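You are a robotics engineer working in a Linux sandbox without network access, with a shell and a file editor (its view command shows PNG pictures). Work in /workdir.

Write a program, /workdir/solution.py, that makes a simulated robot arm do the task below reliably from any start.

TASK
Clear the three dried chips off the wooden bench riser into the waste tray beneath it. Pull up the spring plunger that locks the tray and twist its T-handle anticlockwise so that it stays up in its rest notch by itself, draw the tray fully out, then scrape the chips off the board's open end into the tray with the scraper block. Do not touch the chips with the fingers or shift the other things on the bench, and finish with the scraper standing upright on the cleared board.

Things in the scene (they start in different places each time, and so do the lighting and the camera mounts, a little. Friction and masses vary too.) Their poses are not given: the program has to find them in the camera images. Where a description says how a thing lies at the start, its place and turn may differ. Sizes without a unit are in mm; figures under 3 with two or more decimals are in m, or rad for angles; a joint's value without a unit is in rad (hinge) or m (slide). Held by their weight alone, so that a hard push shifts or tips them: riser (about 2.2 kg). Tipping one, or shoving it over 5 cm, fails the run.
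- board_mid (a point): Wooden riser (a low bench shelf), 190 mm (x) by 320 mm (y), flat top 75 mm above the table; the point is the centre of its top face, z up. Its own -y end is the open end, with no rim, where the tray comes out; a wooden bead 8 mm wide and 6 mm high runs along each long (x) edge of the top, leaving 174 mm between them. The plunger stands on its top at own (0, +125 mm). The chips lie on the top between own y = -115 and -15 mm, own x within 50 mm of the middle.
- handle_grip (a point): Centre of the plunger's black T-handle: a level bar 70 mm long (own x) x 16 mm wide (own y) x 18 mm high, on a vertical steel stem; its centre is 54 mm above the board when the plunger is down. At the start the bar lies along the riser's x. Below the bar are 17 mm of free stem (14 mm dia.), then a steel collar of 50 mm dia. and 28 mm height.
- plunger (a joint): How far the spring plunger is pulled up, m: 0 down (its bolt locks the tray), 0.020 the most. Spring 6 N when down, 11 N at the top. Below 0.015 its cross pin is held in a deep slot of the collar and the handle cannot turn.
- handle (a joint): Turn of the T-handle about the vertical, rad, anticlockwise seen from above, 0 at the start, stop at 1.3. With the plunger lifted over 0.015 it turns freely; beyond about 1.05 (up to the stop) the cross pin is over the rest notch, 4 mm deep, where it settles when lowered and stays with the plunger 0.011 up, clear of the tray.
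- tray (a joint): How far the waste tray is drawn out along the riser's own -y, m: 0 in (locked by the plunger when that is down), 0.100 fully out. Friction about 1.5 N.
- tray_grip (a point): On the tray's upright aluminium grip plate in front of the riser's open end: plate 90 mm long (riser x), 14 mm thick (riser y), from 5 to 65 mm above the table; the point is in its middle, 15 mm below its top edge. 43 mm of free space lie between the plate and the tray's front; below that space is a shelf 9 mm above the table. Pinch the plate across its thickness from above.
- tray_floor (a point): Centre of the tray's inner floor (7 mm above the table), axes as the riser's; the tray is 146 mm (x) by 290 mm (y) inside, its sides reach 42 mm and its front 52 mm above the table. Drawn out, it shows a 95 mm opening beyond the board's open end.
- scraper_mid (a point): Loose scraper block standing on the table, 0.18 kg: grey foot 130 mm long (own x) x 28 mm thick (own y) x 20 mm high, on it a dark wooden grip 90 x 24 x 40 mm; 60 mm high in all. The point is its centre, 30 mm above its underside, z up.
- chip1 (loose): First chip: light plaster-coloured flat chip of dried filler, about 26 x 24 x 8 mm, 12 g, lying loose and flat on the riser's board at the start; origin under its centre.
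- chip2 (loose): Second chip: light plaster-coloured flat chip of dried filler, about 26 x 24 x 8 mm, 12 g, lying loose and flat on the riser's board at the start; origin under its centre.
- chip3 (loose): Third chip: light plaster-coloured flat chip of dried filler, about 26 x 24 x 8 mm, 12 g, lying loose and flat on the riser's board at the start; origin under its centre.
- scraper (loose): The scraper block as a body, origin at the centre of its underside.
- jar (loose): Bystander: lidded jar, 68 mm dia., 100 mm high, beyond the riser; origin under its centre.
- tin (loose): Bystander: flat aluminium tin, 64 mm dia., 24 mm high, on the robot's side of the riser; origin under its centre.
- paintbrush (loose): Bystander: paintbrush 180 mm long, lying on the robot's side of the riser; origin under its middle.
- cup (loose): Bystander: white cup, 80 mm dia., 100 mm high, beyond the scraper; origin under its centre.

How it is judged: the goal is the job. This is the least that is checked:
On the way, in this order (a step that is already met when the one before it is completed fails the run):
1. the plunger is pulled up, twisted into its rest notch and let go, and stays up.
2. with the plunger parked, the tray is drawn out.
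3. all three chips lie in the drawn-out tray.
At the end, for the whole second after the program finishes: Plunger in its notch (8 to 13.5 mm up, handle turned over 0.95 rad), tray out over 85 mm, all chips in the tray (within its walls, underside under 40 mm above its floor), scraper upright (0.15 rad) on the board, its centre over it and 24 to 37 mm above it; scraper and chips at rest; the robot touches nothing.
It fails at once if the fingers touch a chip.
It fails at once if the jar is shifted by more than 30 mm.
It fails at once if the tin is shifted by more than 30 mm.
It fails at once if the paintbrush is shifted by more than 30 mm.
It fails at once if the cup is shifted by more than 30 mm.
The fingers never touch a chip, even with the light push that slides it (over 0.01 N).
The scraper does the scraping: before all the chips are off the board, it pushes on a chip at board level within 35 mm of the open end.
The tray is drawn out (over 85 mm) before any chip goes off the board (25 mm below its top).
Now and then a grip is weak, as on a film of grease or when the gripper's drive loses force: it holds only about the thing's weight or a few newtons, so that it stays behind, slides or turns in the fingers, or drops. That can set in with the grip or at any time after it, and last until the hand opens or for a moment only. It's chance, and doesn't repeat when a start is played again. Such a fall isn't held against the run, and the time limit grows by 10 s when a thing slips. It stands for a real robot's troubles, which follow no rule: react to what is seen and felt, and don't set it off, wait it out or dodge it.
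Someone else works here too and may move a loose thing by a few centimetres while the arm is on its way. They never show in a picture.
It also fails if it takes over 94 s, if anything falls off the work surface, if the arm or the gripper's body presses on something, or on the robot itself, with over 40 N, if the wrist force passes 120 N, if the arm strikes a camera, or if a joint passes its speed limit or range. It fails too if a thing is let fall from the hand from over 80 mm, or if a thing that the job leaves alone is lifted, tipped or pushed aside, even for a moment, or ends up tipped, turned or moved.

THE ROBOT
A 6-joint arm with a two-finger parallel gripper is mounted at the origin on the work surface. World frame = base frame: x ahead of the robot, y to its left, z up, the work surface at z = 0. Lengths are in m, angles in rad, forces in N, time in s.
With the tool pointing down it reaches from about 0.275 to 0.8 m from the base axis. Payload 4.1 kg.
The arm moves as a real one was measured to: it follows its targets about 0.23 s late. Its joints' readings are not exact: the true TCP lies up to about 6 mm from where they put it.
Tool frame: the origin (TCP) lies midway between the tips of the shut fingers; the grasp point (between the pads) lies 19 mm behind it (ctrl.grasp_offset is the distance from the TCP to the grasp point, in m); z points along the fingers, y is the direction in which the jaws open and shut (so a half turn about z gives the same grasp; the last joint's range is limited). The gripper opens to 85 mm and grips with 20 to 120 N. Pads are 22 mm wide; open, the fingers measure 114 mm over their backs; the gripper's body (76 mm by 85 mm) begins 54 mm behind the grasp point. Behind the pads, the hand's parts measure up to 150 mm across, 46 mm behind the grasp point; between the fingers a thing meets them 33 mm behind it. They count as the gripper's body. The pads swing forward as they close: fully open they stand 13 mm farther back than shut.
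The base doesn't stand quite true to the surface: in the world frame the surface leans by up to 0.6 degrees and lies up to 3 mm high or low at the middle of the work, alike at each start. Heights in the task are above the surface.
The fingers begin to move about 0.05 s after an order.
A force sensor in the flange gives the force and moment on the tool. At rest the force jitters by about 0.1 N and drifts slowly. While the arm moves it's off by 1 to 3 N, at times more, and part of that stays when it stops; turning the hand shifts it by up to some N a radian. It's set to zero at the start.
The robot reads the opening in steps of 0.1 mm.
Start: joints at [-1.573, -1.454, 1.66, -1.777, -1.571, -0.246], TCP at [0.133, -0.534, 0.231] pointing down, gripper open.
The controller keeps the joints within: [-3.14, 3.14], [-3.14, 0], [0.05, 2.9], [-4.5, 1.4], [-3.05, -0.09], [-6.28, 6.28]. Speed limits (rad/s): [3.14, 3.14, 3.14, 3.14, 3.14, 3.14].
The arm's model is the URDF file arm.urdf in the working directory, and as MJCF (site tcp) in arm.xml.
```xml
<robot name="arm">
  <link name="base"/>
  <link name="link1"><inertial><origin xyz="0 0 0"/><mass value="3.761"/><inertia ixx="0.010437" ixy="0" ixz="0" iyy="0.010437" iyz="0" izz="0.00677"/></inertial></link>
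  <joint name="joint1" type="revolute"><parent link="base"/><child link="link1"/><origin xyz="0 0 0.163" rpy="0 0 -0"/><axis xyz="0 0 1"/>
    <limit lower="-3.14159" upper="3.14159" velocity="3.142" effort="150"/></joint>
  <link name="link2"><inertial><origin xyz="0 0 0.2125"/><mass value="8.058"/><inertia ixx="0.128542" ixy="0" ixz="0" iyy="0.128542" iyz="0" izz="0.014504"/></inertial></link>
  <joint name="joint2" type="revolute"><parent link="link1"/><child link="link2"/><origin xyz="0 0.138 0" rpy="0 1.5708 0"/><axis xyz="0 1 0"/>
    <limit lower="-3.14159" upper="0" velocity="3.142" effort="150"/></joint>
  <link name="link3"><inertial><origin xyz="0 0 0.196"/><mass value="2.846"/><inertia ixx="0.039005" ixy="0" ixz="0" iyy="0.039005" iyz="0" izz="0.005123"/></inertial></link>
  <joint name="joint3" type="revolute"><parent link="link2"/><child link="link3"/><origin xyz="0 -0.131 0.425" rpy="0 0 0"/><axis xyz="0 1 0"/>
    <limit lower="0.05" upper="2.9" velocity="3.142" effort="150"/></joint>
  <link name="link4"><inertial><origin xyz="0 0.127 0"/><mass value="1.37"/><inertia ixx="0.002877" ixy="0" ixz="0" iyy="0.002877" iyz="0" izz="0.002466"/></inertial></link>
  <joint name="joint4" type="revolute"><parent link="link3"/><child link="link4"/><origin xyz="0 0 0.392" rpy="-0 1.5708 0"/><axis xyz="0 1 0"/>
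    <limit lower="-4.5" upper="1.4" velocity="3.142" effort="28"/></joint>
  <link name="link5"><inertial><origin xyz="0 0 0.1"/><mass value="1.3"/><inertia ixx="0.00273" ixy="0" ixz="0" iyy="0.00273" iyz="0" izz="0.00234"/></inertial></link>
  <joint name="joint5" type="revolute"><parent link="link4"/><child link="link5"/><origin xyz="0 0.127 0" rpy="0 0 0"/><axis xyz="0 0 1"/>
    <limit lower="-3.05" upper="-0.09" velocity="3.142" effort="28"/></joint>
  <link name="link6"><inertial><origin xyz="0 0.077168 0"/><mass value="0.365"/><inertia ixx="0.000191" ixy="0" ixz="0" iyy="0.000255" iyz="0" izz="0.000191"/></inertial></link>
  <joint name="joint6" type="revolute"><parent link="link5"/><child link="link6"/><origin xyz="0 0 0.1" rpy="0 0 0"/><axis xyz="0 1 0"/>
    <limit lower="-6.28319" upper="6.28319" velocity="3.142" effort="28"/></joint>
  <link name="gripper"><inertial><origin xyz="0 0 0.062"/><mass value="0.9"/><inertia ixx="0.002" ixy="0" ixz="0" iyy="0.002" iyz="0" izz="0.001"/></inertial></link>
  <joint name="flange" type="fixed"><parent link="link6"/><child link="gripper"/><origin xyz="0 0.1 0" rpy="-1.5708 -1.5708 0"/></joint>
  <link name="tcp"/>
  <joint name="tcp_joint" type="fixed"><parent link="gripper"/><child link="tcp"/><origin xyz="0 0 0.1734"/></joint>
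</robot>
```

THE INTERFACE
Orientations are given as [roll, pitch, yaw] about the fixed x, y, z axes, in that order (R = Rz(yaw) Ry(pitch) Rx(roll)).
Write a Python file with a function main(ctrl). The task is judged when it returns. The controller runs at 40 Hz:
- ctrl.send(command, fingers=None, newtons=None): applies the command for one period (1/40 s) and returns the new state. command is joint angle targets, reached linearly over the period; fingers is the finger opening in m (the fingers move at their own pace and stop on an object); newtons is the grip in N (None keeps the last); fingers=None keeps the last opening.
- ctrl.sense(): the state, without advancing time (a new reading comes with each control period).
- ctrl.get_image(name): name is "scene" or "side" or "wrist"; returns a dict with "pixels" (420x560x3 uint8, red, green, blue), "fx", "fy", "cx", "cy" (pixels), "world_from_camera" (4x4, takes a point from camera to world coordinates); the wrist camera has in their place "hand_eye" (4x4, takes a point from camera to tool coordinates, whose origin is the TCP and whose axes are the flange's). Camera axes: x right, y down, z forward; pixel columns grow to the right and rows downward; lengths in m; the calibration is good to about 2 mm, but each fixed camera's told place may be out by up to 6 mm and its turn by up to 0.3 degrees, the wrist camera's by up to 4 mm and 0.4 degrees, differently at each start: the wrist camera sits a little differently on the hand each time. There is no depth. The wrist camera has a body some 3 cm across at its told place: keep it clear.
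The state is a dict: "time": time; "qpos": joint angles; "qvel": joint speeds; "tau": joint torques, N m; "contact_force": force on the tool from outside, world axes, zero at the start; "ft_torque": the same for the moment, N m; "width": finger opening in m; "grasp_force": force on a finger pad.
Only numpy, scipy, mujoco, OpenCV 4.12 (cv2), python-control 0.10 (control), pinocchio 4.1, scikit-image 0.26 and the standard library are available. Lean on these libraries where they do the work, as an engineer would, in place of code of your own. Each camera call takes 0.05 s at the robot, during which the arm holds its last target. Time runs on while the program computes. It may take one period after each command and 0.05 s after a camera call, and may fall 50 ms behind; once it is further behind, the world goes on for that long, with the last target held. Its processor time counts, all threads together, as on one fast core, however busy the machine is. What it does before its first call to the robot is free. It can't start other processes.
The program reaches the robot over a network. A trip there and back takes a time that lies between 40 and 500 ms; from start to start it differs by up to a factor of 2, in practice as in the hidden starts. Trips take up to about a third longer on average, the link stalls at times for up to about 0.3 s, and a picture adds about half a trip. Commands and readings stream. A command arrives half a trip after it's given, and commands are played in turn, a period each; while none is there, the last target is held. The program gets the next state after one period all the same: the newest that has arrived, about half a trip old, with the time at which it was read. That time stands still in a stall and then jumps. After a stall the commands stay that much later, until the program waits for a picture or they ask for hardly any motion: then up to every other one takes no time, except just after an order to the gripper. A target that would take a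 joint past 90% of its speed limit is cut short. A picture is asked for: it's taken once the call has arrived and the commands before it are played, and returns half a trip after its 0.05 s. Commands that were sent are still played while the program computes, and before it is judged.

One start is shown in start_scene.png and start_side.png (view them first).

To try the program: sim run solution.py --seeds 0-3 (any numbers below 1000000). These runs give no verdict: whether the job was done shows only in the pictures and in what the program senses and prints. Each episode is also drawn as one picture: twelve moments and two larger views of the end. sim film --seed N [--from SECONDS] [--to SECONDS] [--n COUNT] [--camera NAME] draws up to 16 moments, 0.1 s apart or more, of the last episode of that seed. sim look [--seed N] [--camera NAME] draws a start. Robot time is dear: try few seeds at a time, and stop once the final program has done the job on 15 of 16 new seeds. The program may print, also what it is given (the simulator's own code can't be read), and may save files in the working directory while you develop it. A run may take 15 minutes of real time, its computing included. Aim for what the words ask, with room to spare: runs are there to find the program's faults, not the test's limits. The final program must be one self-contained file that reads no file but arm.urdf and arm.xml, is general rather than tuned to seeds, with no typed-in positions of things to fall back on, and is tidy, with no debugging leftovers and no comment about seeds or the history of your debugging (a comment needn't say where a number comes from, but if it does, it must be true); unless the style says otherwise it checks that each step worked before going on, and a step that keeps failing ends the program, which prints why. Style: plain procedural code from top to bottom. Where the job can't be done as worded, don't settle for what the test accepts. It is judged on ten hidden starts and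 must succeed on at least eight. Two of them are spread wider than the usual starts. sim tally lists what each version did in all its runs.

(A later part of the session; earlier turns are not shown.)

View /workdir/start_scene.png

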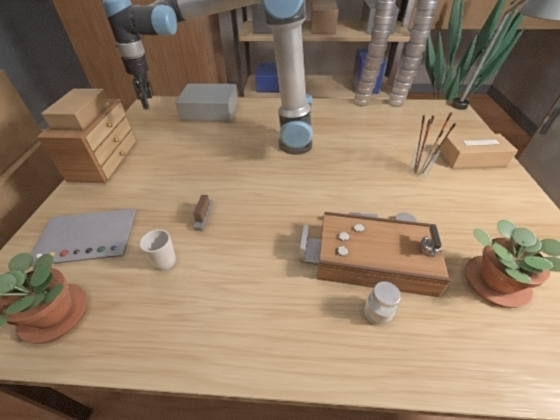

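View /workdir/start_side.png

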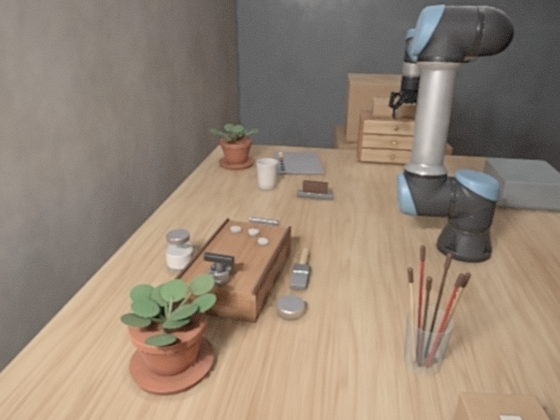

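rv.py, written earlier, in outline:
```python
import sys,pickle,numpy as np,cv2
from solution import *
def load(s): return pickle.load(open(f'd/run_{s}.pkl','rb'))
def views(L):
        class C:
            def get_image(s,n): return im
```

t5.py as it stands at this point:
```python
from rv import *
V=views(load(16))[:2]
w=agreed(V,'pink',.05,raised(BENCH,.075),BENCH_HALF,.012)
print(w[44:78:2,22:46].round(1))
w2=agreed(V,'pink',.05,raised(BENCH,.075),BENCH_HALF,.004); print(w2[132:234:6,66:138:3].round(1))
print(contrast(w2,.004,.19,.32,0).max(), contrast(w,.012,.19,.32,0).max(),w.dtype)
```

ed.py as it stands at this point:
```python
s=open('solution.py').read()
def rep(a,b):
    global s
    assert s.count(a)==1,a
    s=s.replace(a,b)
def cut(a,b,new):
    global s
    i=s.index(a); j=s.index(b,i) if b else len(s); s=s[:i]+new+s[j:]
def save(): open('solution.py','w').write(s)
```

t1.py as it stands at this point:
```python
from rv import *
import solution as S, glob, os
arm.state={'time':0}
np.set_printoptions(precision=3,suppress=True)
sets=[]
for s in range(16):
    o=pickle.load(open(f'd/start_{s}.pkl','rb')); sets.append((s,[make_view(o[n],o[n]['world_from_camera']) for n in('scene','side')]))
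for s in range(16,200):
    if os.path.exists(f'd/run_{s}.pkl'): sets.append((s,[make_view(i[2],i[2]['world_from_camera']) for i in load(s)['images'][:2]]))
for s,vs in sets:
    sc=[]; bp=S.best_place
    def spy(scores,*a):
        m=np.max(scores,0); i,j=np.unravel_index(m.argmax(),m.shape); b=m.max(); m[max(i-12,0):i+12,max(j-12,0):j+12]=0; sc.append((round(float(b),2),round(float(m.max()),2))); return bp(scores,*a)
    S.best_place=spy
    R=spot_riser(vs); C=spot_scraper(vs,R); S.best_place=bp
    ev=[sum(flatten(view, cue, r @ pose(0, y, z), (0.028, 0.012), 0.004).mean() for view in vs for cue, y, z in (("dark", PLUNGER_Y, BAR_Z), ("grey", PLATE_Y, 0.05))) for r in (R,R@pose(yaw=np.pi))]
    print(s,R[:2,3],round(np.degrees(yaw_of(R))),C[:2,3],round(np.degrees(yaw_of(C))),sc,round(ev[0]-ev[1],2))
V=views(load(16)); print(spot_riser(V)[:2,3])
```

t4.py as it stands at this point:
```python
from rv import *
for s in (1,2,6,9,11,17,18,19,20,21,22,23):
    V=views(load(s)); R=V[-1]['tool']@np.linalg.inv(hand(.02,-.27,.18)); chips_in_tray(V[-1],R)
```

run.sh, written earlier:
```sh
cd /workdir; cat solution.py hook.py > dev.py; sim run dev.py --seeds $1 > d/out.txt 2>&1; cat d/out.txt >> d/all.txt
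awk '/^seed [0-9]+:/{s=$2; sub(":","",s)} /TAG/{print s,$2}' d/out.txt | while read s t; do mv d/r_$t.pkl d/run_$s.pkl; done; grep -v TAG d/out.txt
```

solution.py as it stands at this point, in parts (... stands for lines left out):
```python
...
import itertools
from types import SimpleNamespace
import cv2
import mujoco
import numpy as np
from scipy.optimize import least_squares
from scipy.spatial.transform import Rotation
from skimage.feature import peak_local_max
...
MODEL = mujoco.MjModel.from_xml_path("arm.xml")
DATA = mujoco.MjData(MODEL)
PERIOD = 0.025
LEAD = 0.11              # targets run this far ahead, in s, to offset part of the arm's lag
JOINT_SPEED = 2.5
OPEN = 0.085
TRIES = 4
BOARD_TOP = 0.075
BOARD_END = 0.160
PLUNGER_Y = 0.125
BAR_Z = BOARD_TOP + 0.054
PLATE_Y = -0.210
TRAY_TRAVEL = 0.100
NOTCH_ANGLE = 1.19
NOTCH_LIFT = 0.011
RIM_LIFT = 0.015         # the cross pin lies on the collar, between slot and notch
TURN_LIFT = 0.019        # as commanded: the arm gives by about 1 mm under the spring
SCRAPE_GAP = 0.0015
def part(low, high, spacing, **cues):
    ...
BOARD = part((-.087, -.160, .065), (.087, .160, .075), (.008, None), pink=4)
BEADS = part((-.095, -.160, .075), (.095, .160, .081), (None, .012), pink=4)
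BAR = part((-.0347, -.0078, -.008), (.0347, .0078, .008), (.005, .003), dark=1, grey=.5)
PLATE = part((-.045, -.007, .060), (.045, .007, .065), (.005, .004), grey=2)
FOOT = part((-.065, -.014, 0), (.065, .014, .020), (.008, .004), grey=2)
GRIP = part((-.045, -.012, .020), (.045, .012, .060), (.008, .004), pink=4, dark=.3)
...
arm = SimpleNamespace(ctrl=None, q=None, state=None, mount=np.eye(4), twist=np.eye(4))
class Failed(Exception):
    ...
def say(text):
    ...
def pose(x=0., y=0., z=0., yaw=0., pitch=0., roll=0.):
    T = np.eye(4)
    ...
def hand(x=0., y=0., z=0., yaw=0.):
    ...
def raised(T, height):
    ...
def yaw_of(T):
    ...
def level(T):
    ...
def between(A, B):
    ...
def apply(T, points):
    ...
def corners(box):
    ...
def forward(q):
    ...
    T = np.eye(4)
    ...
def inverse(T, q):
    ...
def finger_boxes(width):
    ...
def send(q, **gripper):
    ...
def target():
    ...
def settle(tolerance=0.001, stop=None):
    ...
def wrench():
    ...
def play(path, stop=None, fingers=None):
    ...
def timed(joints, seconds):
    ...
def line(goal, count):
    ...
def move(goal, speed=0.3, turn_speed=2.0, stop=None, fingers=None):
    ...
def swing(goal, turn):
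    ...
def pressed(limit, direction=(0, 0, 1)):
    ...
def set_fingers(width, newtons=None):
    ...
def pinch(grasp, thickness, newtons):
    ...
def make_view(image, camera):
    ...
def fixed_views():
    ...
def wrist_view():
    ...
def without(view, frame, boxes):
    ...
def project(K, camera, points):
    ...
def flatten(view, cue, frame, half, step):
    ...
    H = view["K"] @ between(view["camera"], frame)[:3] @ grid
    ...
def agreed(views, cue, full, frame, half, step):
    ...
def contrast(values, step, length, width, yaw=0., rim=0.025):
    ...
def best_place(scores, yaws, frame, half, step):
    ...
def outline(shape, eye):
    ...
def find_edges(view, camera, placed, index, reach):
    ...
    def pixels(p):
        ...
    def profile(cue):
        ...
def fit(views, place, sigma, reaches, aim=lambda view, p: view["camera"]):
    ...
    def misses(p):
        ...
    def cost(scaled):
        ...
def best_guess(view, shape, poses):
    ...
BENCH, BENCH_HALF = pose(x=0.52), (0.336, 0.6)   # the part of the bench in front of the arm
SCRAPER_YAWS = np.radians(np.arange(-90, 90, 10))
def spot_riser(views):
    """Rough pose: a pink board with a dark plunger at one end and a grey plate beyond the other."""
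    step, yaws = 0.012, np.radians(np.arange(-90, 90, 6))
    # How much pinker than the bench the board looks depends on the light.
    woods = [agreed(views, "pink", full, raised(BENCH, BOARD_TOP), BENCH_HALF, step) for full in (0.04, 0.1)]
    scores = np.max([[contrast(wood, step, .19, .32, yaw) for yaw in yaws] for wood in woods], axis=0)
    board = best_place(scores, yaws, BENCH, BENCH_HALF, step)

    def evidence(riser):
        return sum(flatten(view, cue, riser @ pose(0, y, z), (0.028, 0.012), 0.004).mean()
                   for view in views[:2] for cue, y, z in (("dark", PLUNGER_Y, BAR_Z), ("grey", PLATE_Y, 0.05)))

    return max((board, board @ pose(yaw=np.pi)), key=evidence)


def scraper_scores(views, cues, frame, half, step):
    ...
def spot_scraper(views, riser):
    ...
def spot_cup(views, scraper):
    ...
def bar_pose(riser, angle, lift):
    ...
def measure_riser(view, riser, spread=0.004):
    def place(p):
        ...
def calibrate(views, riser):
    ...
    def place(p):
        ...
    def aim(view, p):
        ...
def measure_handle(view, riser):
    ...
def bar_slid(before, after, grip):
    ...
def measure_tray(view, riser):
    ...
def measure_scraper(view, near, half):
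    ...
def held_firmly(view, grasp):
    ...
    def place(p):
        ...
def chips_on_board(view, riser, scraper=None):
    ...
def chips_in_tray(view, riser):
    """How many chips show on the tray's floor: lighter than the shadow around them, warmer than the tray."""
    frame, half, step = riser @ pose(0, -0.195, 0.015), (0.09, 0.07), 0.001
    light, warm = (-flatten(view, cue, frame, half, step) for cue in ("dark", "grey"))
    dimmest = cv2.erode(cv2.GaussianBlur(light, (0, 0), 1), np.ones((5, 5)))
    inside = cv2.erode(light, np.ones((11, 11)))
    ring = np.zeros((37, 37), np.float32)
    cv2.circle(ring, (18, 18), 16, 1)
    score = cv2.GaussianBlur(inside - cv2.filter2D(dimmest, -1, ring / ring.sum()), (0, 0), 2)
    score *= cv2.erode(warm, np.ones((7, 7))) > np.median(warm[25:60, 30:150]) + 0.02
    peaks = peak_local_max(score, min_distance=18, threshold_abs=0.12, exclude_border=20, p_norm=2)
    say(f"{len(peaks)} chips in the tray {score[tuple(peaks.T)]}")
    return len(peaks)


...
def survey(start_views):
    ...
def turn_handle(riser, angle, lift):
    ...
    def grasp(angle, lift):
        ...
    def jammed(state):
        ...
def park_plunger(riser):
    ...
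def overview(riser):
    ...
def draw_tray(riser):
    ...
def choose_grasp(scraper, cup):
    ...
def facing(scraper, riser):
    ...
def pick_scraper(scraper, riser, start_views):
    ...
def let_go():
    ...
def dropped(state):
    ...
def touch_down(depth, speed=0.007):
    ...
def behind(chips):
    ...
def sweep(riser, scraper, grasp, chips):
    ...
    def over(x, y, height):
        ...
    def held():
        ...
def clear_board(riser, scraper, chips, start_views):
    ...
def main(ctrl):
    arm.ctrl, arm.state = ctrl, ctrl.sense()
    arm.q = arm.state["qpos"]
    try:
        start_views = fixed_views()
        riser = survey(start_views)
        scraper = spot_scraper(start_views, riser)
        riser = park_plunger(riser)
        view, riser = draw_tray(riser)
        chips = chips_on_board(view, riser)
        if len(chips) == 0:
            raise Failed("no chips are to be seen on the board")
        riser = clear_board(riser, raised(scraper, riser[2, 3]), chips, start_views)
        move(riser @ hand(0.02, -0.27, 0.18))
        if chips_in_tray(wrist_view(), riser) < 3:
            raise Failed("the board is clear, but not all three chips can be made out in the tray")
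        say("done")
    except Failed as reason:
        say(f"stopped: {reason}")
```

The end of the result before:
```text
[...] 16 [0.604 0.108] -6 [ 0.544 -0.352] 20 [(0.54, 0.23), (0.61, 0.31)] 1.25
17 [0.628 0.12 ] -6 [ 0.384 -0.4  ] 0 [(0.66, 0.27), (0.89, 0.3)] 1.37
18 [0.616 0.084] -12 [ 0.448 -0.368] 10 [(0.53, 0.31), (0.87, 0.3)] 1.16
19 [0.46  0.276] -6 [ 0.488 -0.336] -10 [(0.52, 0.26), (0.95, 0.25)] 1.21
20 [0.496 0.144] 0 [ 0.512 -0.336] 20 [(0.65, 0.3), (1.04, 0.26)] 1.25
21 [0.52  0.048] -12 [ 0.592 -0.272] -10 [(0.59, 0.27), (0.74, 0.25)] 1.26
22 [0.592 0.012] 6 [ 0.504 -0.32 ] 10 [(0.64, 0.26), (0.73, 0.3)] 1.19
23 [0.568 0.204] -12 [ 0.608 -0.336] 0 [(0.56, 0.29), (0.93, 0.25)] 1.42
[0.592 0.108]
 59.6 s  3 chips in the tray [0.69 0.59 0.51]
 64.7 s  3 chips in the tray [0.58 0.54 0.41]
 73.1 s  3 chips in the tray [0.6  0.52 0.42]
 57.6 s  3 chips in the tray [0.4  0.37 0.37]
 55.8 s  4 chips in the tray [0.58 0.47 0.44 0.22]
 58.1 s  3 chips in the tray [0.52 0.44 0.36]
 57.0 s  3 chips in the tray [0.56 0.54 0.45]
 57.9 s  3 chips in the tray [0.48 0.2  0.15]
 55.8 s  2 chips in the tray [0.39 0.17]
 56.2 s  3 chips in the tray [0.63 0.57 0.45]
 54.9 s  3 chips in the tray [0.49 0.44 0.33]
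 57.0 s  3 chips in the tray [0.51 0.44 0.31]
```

```bash
cd /workdir; cat > t5.py <<'E'
from rv import *
import os
arm.state={'time':0}
sets=[]
for s in range(16):
    o=pickle.load(open(f'd/start_{s}.pkl','rb')); sets.append((s,[make_view(o[n],o[n]['world_from_camera']) for n in('scene','side')]))
for s in range(16,24): sets.append((s,[make_view(i[2],i[2]['world_from_camera']) for i in load(s)['images'][:2]]))
ims=[]; yaws=np.radians(np.arange(-90,90,6)); step=.012
for s,V in sets:
    W=[agreed(V,'pink',f,raised(BENCH,.075),BENCH_HALF,step) for f in (.04,.1)]
    ims.append(np.hstack([w[30:,:] for w in W]))
    out=[]
    for rim,close in ((.025,0),(.025,5),(.05,0),(.06,5)):
        Wc=[cv2.morphologyEx(w,cv2.MORPH_CLOSE,np.ones((close,close))) if close else w for w in W]
        sc=np.max([[contrast(w,step,.19,.32,y,rim) for y in yaws] for w in Wc],axis=0); pk=sc.max((1,2)); k=pk.argmax(); far=np.abs(np.arange(30)-k)>2
        m=sc.max(0); i,j=np.unravel_index(m.argmax(),m.shape); m[max(i-12,0):i+12,max(j-12,0):j+12]=0
        out.append('%4d %.2f %.2f %.2f'%(np.degrees(yaws[k]).round(),pk[k],pk[k]-pk[far].max(),m.max()))
    print(s,' | '.join(out))
cv2.imwrite('m.png',cv2.resize((np.vstack([np.hstack(ims[i:i+6]) for i in range(0,24,6)])*255).astype(np.uint8),None,fx=2.6,fy=2.6,interpolation=0))
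E
python t5.py
```

View /workdir/m.png

```text
0  -12 0.55 0.09 0.26 |  -12 0.71 0.13 0.30 |  -12 0.66 0.12 0.26 |  -12 0.83 0.10 0.30
1   12 0.69 0.20 0.29 |   12 0.79 0.21 0.30 |   12 0.76 0.16 0.32 |   12 0.87 0.15 0.35
2  -12 0.55 0.08 0.21 |  -12 0.63 0.10 0.25 |  -12 0.71 0.13 0.26 |  -12 0.82 0.10 0.28
3    0 0.64 0.11 0.27 |    0 0.67 0.11 0.29 |    6 0.79 0.14 0.35 |    6 0.85 0.12 0.36
4  -12 0.54 0.04 0.28 |   -6 0.56 0.04 0.35 |  -12 0.71 0.10 0.28 |  -12 0.77 0.08 0.36
5   -6 0.65 0.13 0.30 |   -6 0.67 0.13 0.33 |   -6 0.79 0.14 0.31 |   -6 0.83 0.12 0.37
6   -6 0.60 0.10 0.31 |   -6 0.66 0.14 0.31 |   -6 0.71 0.13 0.38 |   -6 0.80 0.12 0.38
7   -6 0.53 0.07 0.29 |   -6 0.64 0.09 0.36 |   -6 0.69 0.13 0.30 |   -6 0.83 0.12 0.37
8    6 0.66 0.24 0.39 |    6 0.78 0.24 0.45 |    6 0.74 0.19 0.45 |    6 0.87 0.17 0.49
9   12 0.47 0.07 0.22 |   12 0.66 0.09 0.30 |   12 0.57 0.08 0.31 |   12 0.78 0.07 0.35
10  -12 0.66 0.14 0.31 |  -12 0.66 0.13 0.31 |  -12 0.79 0.13 0.39 |  -12 0.82 0.11 0.36
11  -12 0.52 0.08 0.24 |  -12 0.62 0.09 0.30 |  -12 0.69 0.13 0.24 |  -12 0.82 0.11 0.31
12   24 0.51 0.00 0.27 |   -6 0.61 0.09 0.28 |   -6 0.65 0.09 0.22 |   -6 0.79 0.08 0.31
13   -6 0.55 0.05 0.19 |   -6 0.65 0.09 0.25 |   -6 0.69 0.11 0.24 |   -6 0.82 0.11 0.28
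14   12 0.60 0.14 0.28 |   12 0.61 0.12 0.28 |   12 0.72 0.14 0.36 |   12 0.78 0.12 0.34
15  -12 0.58 0.10 0.24 |  -12 0.67 0.13 0.26 |  -12 0.73 0.12 0.27 |  -12 0.78 0.10 0.28
16   -6 0.54 0.08 0.23 |   -6 0.65 0.13 0.27 |   -6 0.67 0.11 0.28 |   -6 0.81 0.12 0.32
17   -6 0.66 0.14 0.27 |   -6 0.68 0.14 0.27 |   -6 0.78 0.14 0.33 |   -6 0.83 0.12 0.34
18  -12 0.53 0.04 0.31 |  -12 0.62 0.09 0.33 |  -12 0.67 0.06 0.33 |  -12 0.73 0.08 0.38
19   -6 0.52 0.05 0.26 |   -6 0.65 0.08 0.34 |  -12 0.67 0.11 0.27 |  -12 0.83 0.10 0.34
20    0 0.65 0.13 0.30 |    0 0.75 0.18 0.30 |    0 0.81 0.15 0.38 |    0 0.85 0.13 0.42
21  -12 0.59 0.14 0.27 |  -12 0.65 0.15 0.31 |  -12 0.73 0.16 0.34 |  -12 0.81 0.13 0.39
22    6 0.64 0.14 0.26 |    6 0.73 0.16 0.27 |    6 0.78 0.14 0.33 |    6 0.82 0.12 0.37
23  -12 0.56 0.09 0.29 |  -12 0.63 0.13 0.28 |  -12 0.71 0.09 0.32 |  -12 0.76 0.11 0.31
```

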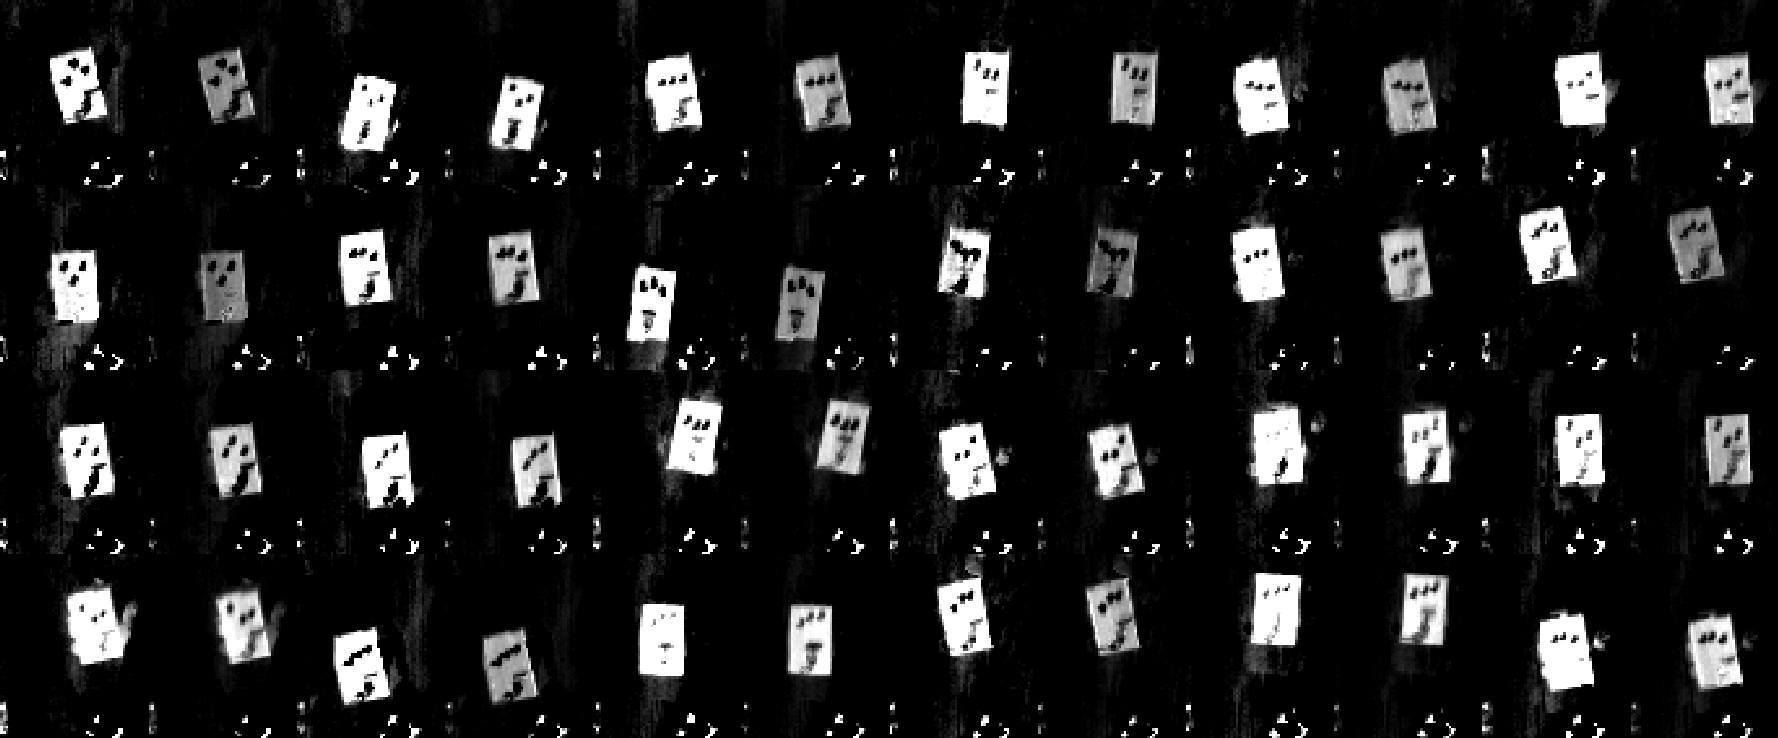

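```bash
cd /workdir; python - <<'E'
from ed import *
rep('''    scores = np.max([[contrast(wood, step, .19, .32, yaw) for yaw in yaws] for wood in woods], axis=0)
''','''    woods = [cv2.morphologyEx(wood, cv2.MORPH_CLOSE, np.ones((5, 5))) for wood in woods]
    scores = np.max([[contrast(wood, step, .19, .32, yaw, rim=0.05) for yaw in yaws] for wood in woods], axis=0)
''')
rep("hand(0.02, -0.27, 0.18)","hand(0.02, -0.29, 0.17)")
rep("pose(0, -0.195, 0.015), (0.09, 0.07)","pose(0, -0.19, 0.015), (0.09, 0.075)")
save()
E
python t1.py | tail -13; bash run.sh 16,24-30 | grep -v -e drawn -e printed
```

```text
12 [0.58  0.168] -6 [ 0.392 -0.304] 0 [(0.76, 0.31), (0.64, 0.23)] 1.53
13 [0.604 0.216] -6 [ 0.456 -0.344] -50 [(0.8, 0.26), (0.78, 0.26)] 1.41
14 [0.652 0.06 ] 12 [ 0.424 -0.272] 20 [(0.74, 0.32), (0.8, 0.26)] 1.35
15 [0.532 0.18 ] -12 [ 0.464 -0.256] 10 [(0.76, 0.27), (1.0, 0.34)] 1.45
16 [0.604 0.108] -6 [ 0.544 -0.352] 20 [(0.78, 0.3), (0.61, 0.31)] 1.25
17 [0.628 0.12 ] -6 [ 0.384 -0.4  ] 0 [(0.81, 0.33), (0.89, 0.3)] 1.37
18 [0.616 0.084] -12 [ 0.448 -0.368] 10 [(0.71, 0.37), (0.87, 0.3)] 1.16
19 [0.472 0.276] -12 [ 0.488 -0.336] -10 [(0.8, 0.34), (0.95, 0.25)] 1.53
20 [0.496 0.156] 0 [ 0.512 -0.336] 20 [(0.83, 0.37), (1.04, 0.26)] 1.38
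21 [0.52  0.048] -12 [ 0.592 -0.272] -10 [(0.78, 0.37), (0.74, 0.25)] 1.26
22 [0.592 0.012] 6 [ 0.504 -0.32 ] 10 [(0.8, 0.35), (0.73, 0.3)] 1.19
23 [0.568 0.204] -12 [ 0.608 -0.336] 0 [(0.74, 0.31), (0.93, 0.25)] 1.42
[0.592 0.108]
seed 16: ran (67.73 s, 0.9 s of it while the program computed)
  peaks (forces smoothed over 0.04 s; joint_speed as a share of its limit): {'wrist_N': 19.72, 'joint_speed': 0.77}; upsets: ['scraper was moved 20 mm at 24.1 s']
      7.5 s  camera offset [ 1.8 -0.4 -0.6] mm, tool turn -0.007 rad, match [0.91 0.83 0.74]
     12.5 s  plunger pulled with 12.2 N, slid -0.6 mm
     20.0 s  handle at 1.19 rad, match 0.61
     21.9 s  tray -1.4 mm out, match 0.60
     30.8 s  tray 97.9 mm out, match 0.55
     30.8 s  chips on the board at [[48.0, -91.0], [-3.0, -48.0], [-48.0, -39.0]] mm
     33.0 s  scraper at [ 551.5 -361.5    3.2] mm, match 0.90
     35.4 s  scraper at [ 552.6 -361.7    1.9] mm, match 0.85
     37.7 s  the fingers closed to 31.2 mm
     40.9 s  scraper at [ 551.7 -361.2    2.8] mm, match 0.80
     43.3 s  scraper at [ 552.8 -361.8    1.9] mm, match 0.88
     47.0 s  scraper in the hand: off by [ 0.  -0.4 -1. ] mm, 0.002 rad, match [0.15 0.9 ]
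     51.1 s  scraper in the hand: off by [-0.3 -0.4 -1.4] mm, -0.020 rad, match [0.69 0.8 ]
     51.1 s  chips on the board at [[1.0, -53.0]] mm
     54.7 s  board felt -1.1 mm above where it was seen
     64.2 s  scraper at [595.8 119.5  75.3] mm, match 0.73
     64.2 s  chips on the board at [] mm
     66.3 s  3 chips in the tray [0.30989507 0.2337398  0.18034104]
     66.3 s  done
seed 24: ran (58.73 s, 0.78 s of it while the program computed)
  peaks (forces smoothed over 0.04 s; joint_speed as a share of its limit): {'wrist_N': 17.79, 'joint_speed': 0.77}; upsets: ['scraper was moved 35 mm at 23.3 s']
      7.5 s  camera offset [3.4 3.8 0.8] mm, tool turn -0.005 rad, match [0.8  0.94 0.69]
     12.6 s  plunger pulled with 11.9 N, slid -0.0 mm
     20.0 s  handle at 1.20 rad, match 0.68
     21.9 s  tray -1.1 mm out, match 0.52
     30.6 s  tray 98.0 mm out, match 0.45
     30.6 s  chips on the board at [[6.0, -100.0], [40.0, -78.0], [-42.0, -38.0]] mm
     32.7 s  scraper at [ 377.1 -296.3   -1.5] mm, match 0.78
     34.5 s  scraper at [ 378.  -296.6   -1.6] mm, match 0.95
     38.2 s  scraper in the hand: off by [-0.2 -0.2 -1.2] mm, 0.005 rad, match [0.46 0.9 ]
     42.2 s  scraper in the hand: off by [-0.1 -0.2 -2.1] mm, -0.012 rad, match [1. 1.]
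     42.2 s  chips on the board at [[6.0, -103.0]] mm
     45.5 s  board felt 0.2 mm above where it was seen
     55.3 s  scraper at [628.   75.5  71.6] mm, match 0.72
     55.3 s  chips on the board at [] mm
     57.3 s  3 chips in the tray [0.4701331  0.3090556  0.14962685]
     57.3 s  done
seed 25: ran (56.07 s, 0.65 s of it while the program computed)
  peaks (forces smoothed over 0.04 s; joint_speed as a share of its limit): {'wrist_N': 15.33, 'joint_speed': 0.77}
      7.1 s  camera offset [ 2.9  0.2 -0.3] mm, tool turn -0.007 rad, match [0.88 0.94 0.83]
     11.9 s  plunger pulled with 11.6 N, slid -0.0 mm
     19.1 s  handle at 1.19 rad, match 0.63
     21.0 s  tray -1.3 mm out, match 0.60
     29.5 s  tray 98.1 mm out, match 0.50
     29.5 s  chips on the board at [[-49.0, -85.0], [48.0, -41.0], [-0.0, -40.0]] mm
     31.4 s  scraper at [ 497.4 -358.     1. ] mm, match 0.79
     33.1 s  scraper at [ 498.8 -358.2   -0.3] mm, match 0.89
     36.7 s  scraper in the hand: off by [-0.5 -0.3 -2.3] mm, -0.036 rad, match [0.69 1.  ]
     40.3 s  scraper in the hand: off by [-0.5 -0.2 -2.5] mm, -0.027 rad, match [1.  0.9]
     40.3 s  chips on the board at [[-47.0, -87.0]] mm
     43.5 s  board felt -0.1 mm above where it was seen
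     52.8 s  scraper at [641.3  -6.4  74.8] mm, match 0.79
     52.8 s  chips on the board at [] mm
     54.7 s  3 chips in the tray [0.41401833 0.3312566  0.16764122]
     54.7 s  done
seed 26: ran (55.86 s, 0.54 s of it while the program computed)
  peaks (forces smoothed over 0.04 s; joint_speed as a share of its limit): {'wrist_N': 18.36, 'joint_speed': 0.77}
      7.0 s  camera offset [ 1.2 -1.6 -0.9] mm, tool turn -0.012 rad, match [0.88 0.9  0.71]
     11.6 s  plunger pulled with 12.0 N, slid -0.0 mm
     18.7 s  handle at 1.19 rad, match 0.71
     20.5 s  tray -1.3 mm out, match 0.55
     28.9 s  tray 96.9 mm out, match 0.50
     28.9 s  chips on the board at [[-43.0, -91.0], [5.0, -63.0], [45.0, -36.0]] mm
     30.8 s  scraper at [ 395.1 -285.7    1.3] mm, match 0.84
     32.5 s  scraper at [ 395.7 -286.3    0.6] mm, match 0.69
     36.0 s  scraper in the hand: off by [-0.1 -0.2 -1.3] mm, 0.004 rad, match [0.38 1.  ]
     39.7 s  scraper in the hand: off by [-0.8 -0.4  0.5] mm, -0.019 rad, match [0.62 0.9 ]
     39.7 s  chips on the board at [[-43.0, -92.0], [5.0, -64.0]] mm
     43.1 s  board felt -1.7 mm above where it was seen
     52.6 s  scraper at [553.5  80.7  74.9] mm, match 0.55
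     52.6 s  chips on the board at [] mm
     54.5 s  3 chips in the tray [0.37697306 0.26848736 0.25907475]
     54.5 s  done
seed 27: ran (55.28 s, 0.7 s of it while the program computed)
  peaks (forces smoothed over 0.04 s; joint_speed as a share of its limit): {'wrist_N': 16.17, 'joint_speed': 0.77}; upsets: ['scraper was moved 32 mm at 1.3 s']
      7.1 s  camera offset [-1.4  2.1 -0.1] mm, tool turn -0.007 rad, match [0.61 0.72 0.72]
     11.7 s  plunger pulled with 11.7 N, slid -0.0 mm
     18.8 s  handle at 1.19 rad, match 0.68
     20.7 s  tray -1.6 mm out, match 0.52
     29.0 s  tray 97.2 mm out, match 0.50
     29.0 s  chips on the board at [[47.0, -82.0], [5.0, -31.0], [-47.0, -28.0]] mm
     30.7 s  scraper at [ 459.8 -288.6   -1.4] mm, match 0.82
     32.4 s  scraper at [ 460.4 -289.4   -1.6] mm, match 0.77
     35.8 s  scraper in the hand: off by [-0.6 -0.4 -1.2] mm, 0.013 rad, match [0.46 1.  ]
     39.3 s  scraper in the hand: off by [-0.5 -0.4 -1.5] mm, 0.008 rad, match [0.85 1.  ]
     39.3 s  chips on the board at [[6.0, -32.0], [-47.0, -30.0]] mm
     42.5 s  board felt -0.5 mm above where it was seen
     52.0 s  scraper at [591.   33.6  72.8] mm, match 0.72
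     52.0 s  chips on the board at [] mm
     53.9 s  4 chips in the tray [0.6765457  0.6686958  0.5167395  0.12457184]
     53.9 s  done
seed 28: ran (56.48 s, 0.53 s of it while the program computed)
  peaks (forces smoothed over 0.04 s; joint_speed as a share of its limit): {'wrist_N': 14.86, 'joint_speed': 0.77}
      7.2 s  camera offset [2.4 3.8 0.7] mm, tool turn -0.007 rad, match [0.89 0.78 0.63]
     11.8 s  plunger pulled with 11.8 N, slid -0.0 mm
     19.0 s  handle at 1.19 rad, match 0.74
     20.9 s  tray -1.1 mm out, match 0.55
     29.4 s  tray 98.5 mm out, match 0.52
     29.4 s  chips on the board at [[4.0, -99.0], [40.0, -62.0], [-45.0, -40.0]] mm
     31.6 s  scraper at [ 475.  -355.5   -1.5] mm, match 0.68
     33.3 s  scraper at [ 476.6 -355.7   -1.5] mm, match 0.79
     36.7 s  scraper in the hand: off by [-0.4 -0.3 -1.6] mm, -0.017 rad, match [0.85 0.9 ]
     40.7 s  scraper in the hand: off by [-0.6 -0.2 -2.2] mm, 0.016 rad, match [1.  0.8]
     40.7 s  chips on the board at [[4.0, -100.0], [-45.0, -42.0]] mm
     43.9 s  board felt 0.0 mm above where it was seen
     53.1 s  scraper at [625.5 107.   72.2] mm, match 0.63
     53.1 s  chips on the board at [] mm
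     55.1 s  4 chips in the tray [0.3894013  0.37533584 0.339565   0.19282924]
     55.1 s  done
seed 29: ran (57.1 s, 0.68 s of it while the program computed)
  peaks (forces smoothed over 0.04 s; joint_speed as a share of its limit): {'wrist_N': 18.19, 'joint_speed': 0.77}
      7.2 s  camera offset [ 0.4 -0.1 -0.5] mm, tool turn -0.002 rad, match [0.62 0.88 0.72]
     12.2 s  plunger pulled with 11.9 N, slid -0.0 mm
     19.4 s  handle at 1.20 rad, match 0.74
     21.3 s  tray -1.1 mm out, match 0.57
     29.8 s  tray 98.5 mm out, match 0.55
     29.8 s  chips on the board at [[-49.0, -84.0], [48.0, -69.0], [5.0, -35.0]] mm
     31.9 s  scraper at [ 534.7 -377.9    0.9] mm, match 0.71
     33.6 s  scraper at [ 536.  -378.4    1. ] mm, match 0.81
     37.1 s  scraper in the hand: off by [ 0.  -0.2 -2.7] mm, -0.028 rad, match [0.92 0.7 ]
     41.0 s  scraper in the hand: off by [ 0.1 -0.2 -2.8] mm, -0.019 rad, match [0.69 0.8 ]
     41.0 s  chips on the board at [[-48.0, -86.0], [6.0, -39.0]] mm
     44.3 s  board felt -0.2 mm above where it was seen
     53.8 s  scraper at [571.9  99.4  75.1] mm, match 0.60
     53.8 s  chips on the board at [] mm
     55.7 s  4 chips in the tray [0.47286457 0.32659462 0.16639951 0.13093245]
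     55.7 s  done
seed 30: ran (59.05 s, 0.54 s of it while the program computed)
  peaks (forces smoothed over 0.04 s; joint_speed as a share of its limit): {'wrist_N': 23.96, 'joint_speed': 0.77}
      7.5 s  camera offset [ 0.9  0.2 -0.4] mm, tool turn -0.007 rad, match [0.8  0.85 0.71]
     12.4 s  plunger pulled with 12.4 N, slid -0.0 mm
     20.1 s  handle at 1.19 rad, match 0.55
     22.0 s  tray -1.2 mm out, match 0.57
     30.8 s  tray 98.9 mm out, match 0.38
     30.8 s  chips on the board at [[5.0, -72.0], [-44.0, -55.0], [46.0, -43.0]] mm
     33.1 s  scraper at [ 528.7 -296.    -1.2] mm, match 0.63
     34.9 s  scraper at [ 530.5 -296.4   -2. ] mm, match 0.92
     38.5 s  scraper in the hand: off by [-0.6  0.1 -1.7] mm, -0.034 rad, match [0.85 0.9 ]
     42.7 s  scraper in the hand: off by [-0.6  0.1 -2.4] mm, -0.040 rad, match [0.85 0.9 ]
     42.7 s  chips on the board at [[7.0, -73.0]] mm
     46.1 s  board felt 0.1 mm above where it was seen
     55.6 s  scraper at [467.5 223.4  70.6] mm, match 0.88
     55.6 s  chips on the board at [] mm
     57.6 s  3 chips in the tray [0.45978242 0.44193378 0.19860505]
     57.6 s  done
8 run
```

```bash
cd /workdir; python rv.py 16 36.6 38.6 1 | cut -c1-200 | awk '{print $1,$(NF-3),$(NF-2),$NF}' | tr '\n' ';'; cat > t4.py <<'E'
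from rv import *
import sys
ims=[]
for s in map(int,sys.argv[1:]):
    V=views(load(s)); ims.append(cv2.putText(np.hstack([V[-2]['pixels'][30:330,60:560],V[-1]['pixels'][30:330,150:550]]),str(s),(5,25),0,.9,(255,255,0),2))
ims+=[ims[0]*0]*(len(ims)%2)
cv2.imwrite('m.png',np.vstack([np.hstack(ims[i:i+2]) for i in range(0,len(ims),2)])[...,::-1])
E
python t4.py 16 24 25 26 27 28 29 30; python rv.py 25 23.4 26.8 8;  python rv.py 30 24.4 27.8 8
```

View /workdir/m.png

```text
36.61 w 42.0 0;36.63 w 42.0 0;36.66 w 42.0 0;36.68 w 42.0 0;36.70 w 42.0 0;36.73 w 42.0 0;36.76 w 42.0 0;36.78 w 42.0 0;36.81 w 42.0 0;36.83 w 42.0 0;36.85 w 42.0 0;36.88 w 42.0 0;36.90 w 42.0 0;36.93 w 42.0 0;36.96 w 42.0 0;36.98 w 42.0 0;37.00 w 42.0 0;37.02 w 42.0 0;37.05 w 42.0 0;37.08 w 42.0 0;37.11 w 42.0 0;37.12 w 42.0 0;37.16 w 42.0 0;37.18 w 42.0 0;37.21 w 42.0 0;37.23 w 42.0 0;37.26 w 42.0 0;37.28 w 42.0 0;37.31 w 42.0 0;37.33 w 42.0 0;37.36 w 42.0 0;37.38 w 42.0 0;37.41 w 42.0 0;37.43 w 42.0 0;37.46 w 42.0 0;37.48 w 42.0 0;37.51 w 42.0 0;37.53 w 42.0 0;37.55 w 42.0 0;37.58 w 42.0 0;37.61 w 42.0 0;37.63 w 39.5 0;37.66 w 36.1 0;37.67 w 33.7 0;37.69 w 31.2 0;37.69 w 31.2 0;37.69 w 31.2 0;37.69 w 31.2 0;37.69 w 31.2 0;37.69 w 31.2 0;37.69 w 31.2 0;37.88 w 23.4 45;37.91 w 23.4 45;37.93 w 23.4 45;37.96 w 23.4 45;37.98 w 23.4 45;38.01 w 23.4 45;38.03 w 23.4 45;38.05 w 23.4 45;38.08 w 23.4 45;38.11 w 23.4 45;38.12 w 23.4 45;38.15 w 24.0 11;38.17 w 27.0 0;38.20 w 30.5 0;38.23 w 34.2 0;38.26 w 38.9 0;38.27 w 39.6 0;38.31 w 40.0 0;38.33 w 40.0 0;38.35 w 40.0 0;38.38 w 40.0 0;38.40 w 40.0 0;38.43 w 40.0 0;38.45 w 40.0 0;38.48 w 40.0 0;38.51 w 40.0 0;38.53 w 40.0 0;38.56 w 40.0 0;38.58 w 40.0 0;23.57 cmd z 37.6 [ 628.59 -223.81   39.28] yaw 3.07 F [-0.77  0.79  1.7 ] M [-0.01 -0.01  0.02] w 36.0 g 0
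23.77 cmd z 37.6 [ 628.61 -223.82   37.89] yaw 3.07 F [-0.21  1.4   1.33] M [-0.01 -0.01  0.  ] w 36.0 g 0
23.97 cmd z 37.6 [ 628.62 -223.83   37.64] yaw 3.07 F [-0.67 -3.48  2.31] M [-2.2   0.02 -0.1 ] w 14.0 g 6
24.17 cmd z 37.6 [ 628.64 -224.04   37.75] yaw 3.07 F [-1.14  0.37  2.64] M [-0.3   0.16 -0.15] w 13.2 g 43
24.37 cmd z 37.6 [ 628.64 -224.04   37.75] yaw 3.07 F [-0.97  0.36  2.71] M [-0.29  0.17 -0.17] w 13.2 g 43
24.57 cmd z 37.6 [ 628.61 -224.44   37.73] yaw 3.07 F [-1.51  2.65  3.5 ] M [ 0.39  0.33 -0.17] w 13.2 g 43
24.77 cmd z 37.6 [ 628.32 -228.55   37.74] yaw 3.07 F [-1.8   3.54  3.17] M [ 0.44  0.45 -0.18] w 13.2 g 43
24.97 cmd z 37.6 [ 627.71 -237.89   37.77] yaw 3.07 F [-2.48  3.47  4.48] M [ 0.54  0.57 -0.18] w 13.2 g 44
25.17 cmd z 37.6 [ 626.78 -252.15   37.84] yaw 3.07 F [-2.71  3.49  5.19] M [ 0.59  0.69 -0.16] w 13.2 g 44
25.37 cmd z 37.6 [ 625.65 -269.58   37.91] yaw 3.07 F [-3.8   3.76  6.05] M [ 0.62  0.71 -0.17] w 13.2 g 44
25.57 cmd z 37.6 [ 624.47 -287.58   38.  ] yaw 3.07 F [-2.67  3.69  5.61] M [ 0.62  0.69 -0.17] w 13.2 g 44
25.77 cmd z 37.6 [ 623.42 -303.45   38.07] yaw 3.07 F [-2.28  3.03  6.38] M [ 0.57  0.49 -0.18] w 13.2 g 44
25.97 cmd z 37.6 [ 622.73 -313.85   38.12] yaw 3.07 F [-1.02  3.    6.71] M [ 0.51  0.32 -0.17] w 13.2 g 44
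26.17 cmd z 37.6 [ 622.3  -320.23   38.15] yaw 3.07 F [-0.9   2.72  6.53] M [ 0.48  0.21 -0.15] w 13.2 g 44
26.37 cmd z 37.6 [ 622.16 -322.56   38.17] yaw 3.07 F [-0.48  3.1   6.83] M [ 0.42  0.06 -0.17] w 13.2 g 44
26.57 cmd z 38.0 [ 621.83 -322.98   37.6 ] yaw 3.07 F [-0.55  1.6   0.89] M [-0.04 -0.01  0.01] w 31.7 g 0
26.77 cmd z 64.6 [ 621.77 -323.04   37.75] yaw 3.07 F [-0.24  1.43  0.84] M [-0.04  0.    0.01] w 32.0 g 0
24.46 cmd z 35.1 [477.18   9.17  46.13] yaw -3.10 F [ 3.69  0.5  -1.02] M [-0.    0.05  0.11] w 36.0 g 0
24.66 cmd z 35.1 [477.02   9.22  37.35] yaw -3.10 F [ 2.73 -0.59 -0.48] M [0.01 0.06 0.09] w 36.0 g 0
24.86 cmd z 35.1 [477.03   9.22  35.48] yaw -3.10 F [ 2.86 -0.71 -0.03] M [0.01 0.04 0.13] w 36.0 g 0
25.06 cmd z 35.1 [477.03   9.22  35.13] yaw -3.10 F [ 3.39 -0.53  0.36] M [-0.01  0.07  0.13] w 30.1 g 0
25.27 cmd z 35.1 [477.09   9.2   35.18] yaw -3.10 F [ 1.89 -0.45  2.85] M [ 0.    0.31 -0.03] w 13.3 g 43
25.46 cmd z 35.1 [477.1    9.19  35.18] yaw -3.10 F [ 1.96 -0.39  2.55] M [ 0.01  0.32 -0.03] w 13.3 g 43
25.66 cmd z 35.1 [477.1    9.18  35.18] yaw -3.10 F [1.77 0.3  2.82] M [ 0.18  0.35 -0.04] w 13.3 g 43
25.87 cmd z 35.1 [477.17   7.57  35.17] yaw -3.10 F [1.52 1.8  2.99] M [ 0.3   0.4  -0.07] w 13.3 g 43
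26.06 cmd z 35.1 [477.44   1.92  35.19] yaw -3.10 F [-0.18  1.02  3.91] M [ 0.37  0.52 -0.09] w 13.3 g 43
26.26 cmd z 35.1 [477.97  -9.19  35.22] yaw -3.10 F [-0.51  1.63  5.89] M [ 0.43  0.74 -0.07] w 13.3 g 43
26.46 cmd z 35.1 [478.76 -24.76  35.28] yaw -3.10 F [0.64 2.31 6.81] M [ 0.5   0.7  -0.05] w 13.3 g 43
26.66 cmd z 35.1 [479.64 -42.69  35.34] yaw -3.10 F [0.2  1.8  6.96] M [ 0.53  0.7  -0.04] w 13.3 g 44
26.86 cmd z 35.1 [480.45 -60.28  35.4 ] yaw -3.10 F [-0.2   0.88  8.52] M [ 0.51  0.66 -0.07] w 13.3 g 44
27.07 cmd z 35.1 [481.14 -75.43  35.46] yaw -3.10 F [0.25 2.41 8.19] M [ 0.49  0.5  -0.05] w 13.3 g 44
27.26 cmd z 35.1 [481.6  -84.72  35.52] yaw -3.11 F [1.98 1.57 7.75] M [ 0.49  0.21 -0.03] w 13.3 g 44
27.46 cmd z 35.1 [481.79 -89.02  35.53] yaw -3.10 F [2.25 1.65 7.85] M [ 0.44  0.05 -0.05] w 13.3 g 44
27.66 cmd z 35.1 [481.83 -89.7   35.51] yaw -3.10 F [2.18 5.89 9.7 ] M [ 1.44  0.15 -0.05] w 13.3 g 44
```

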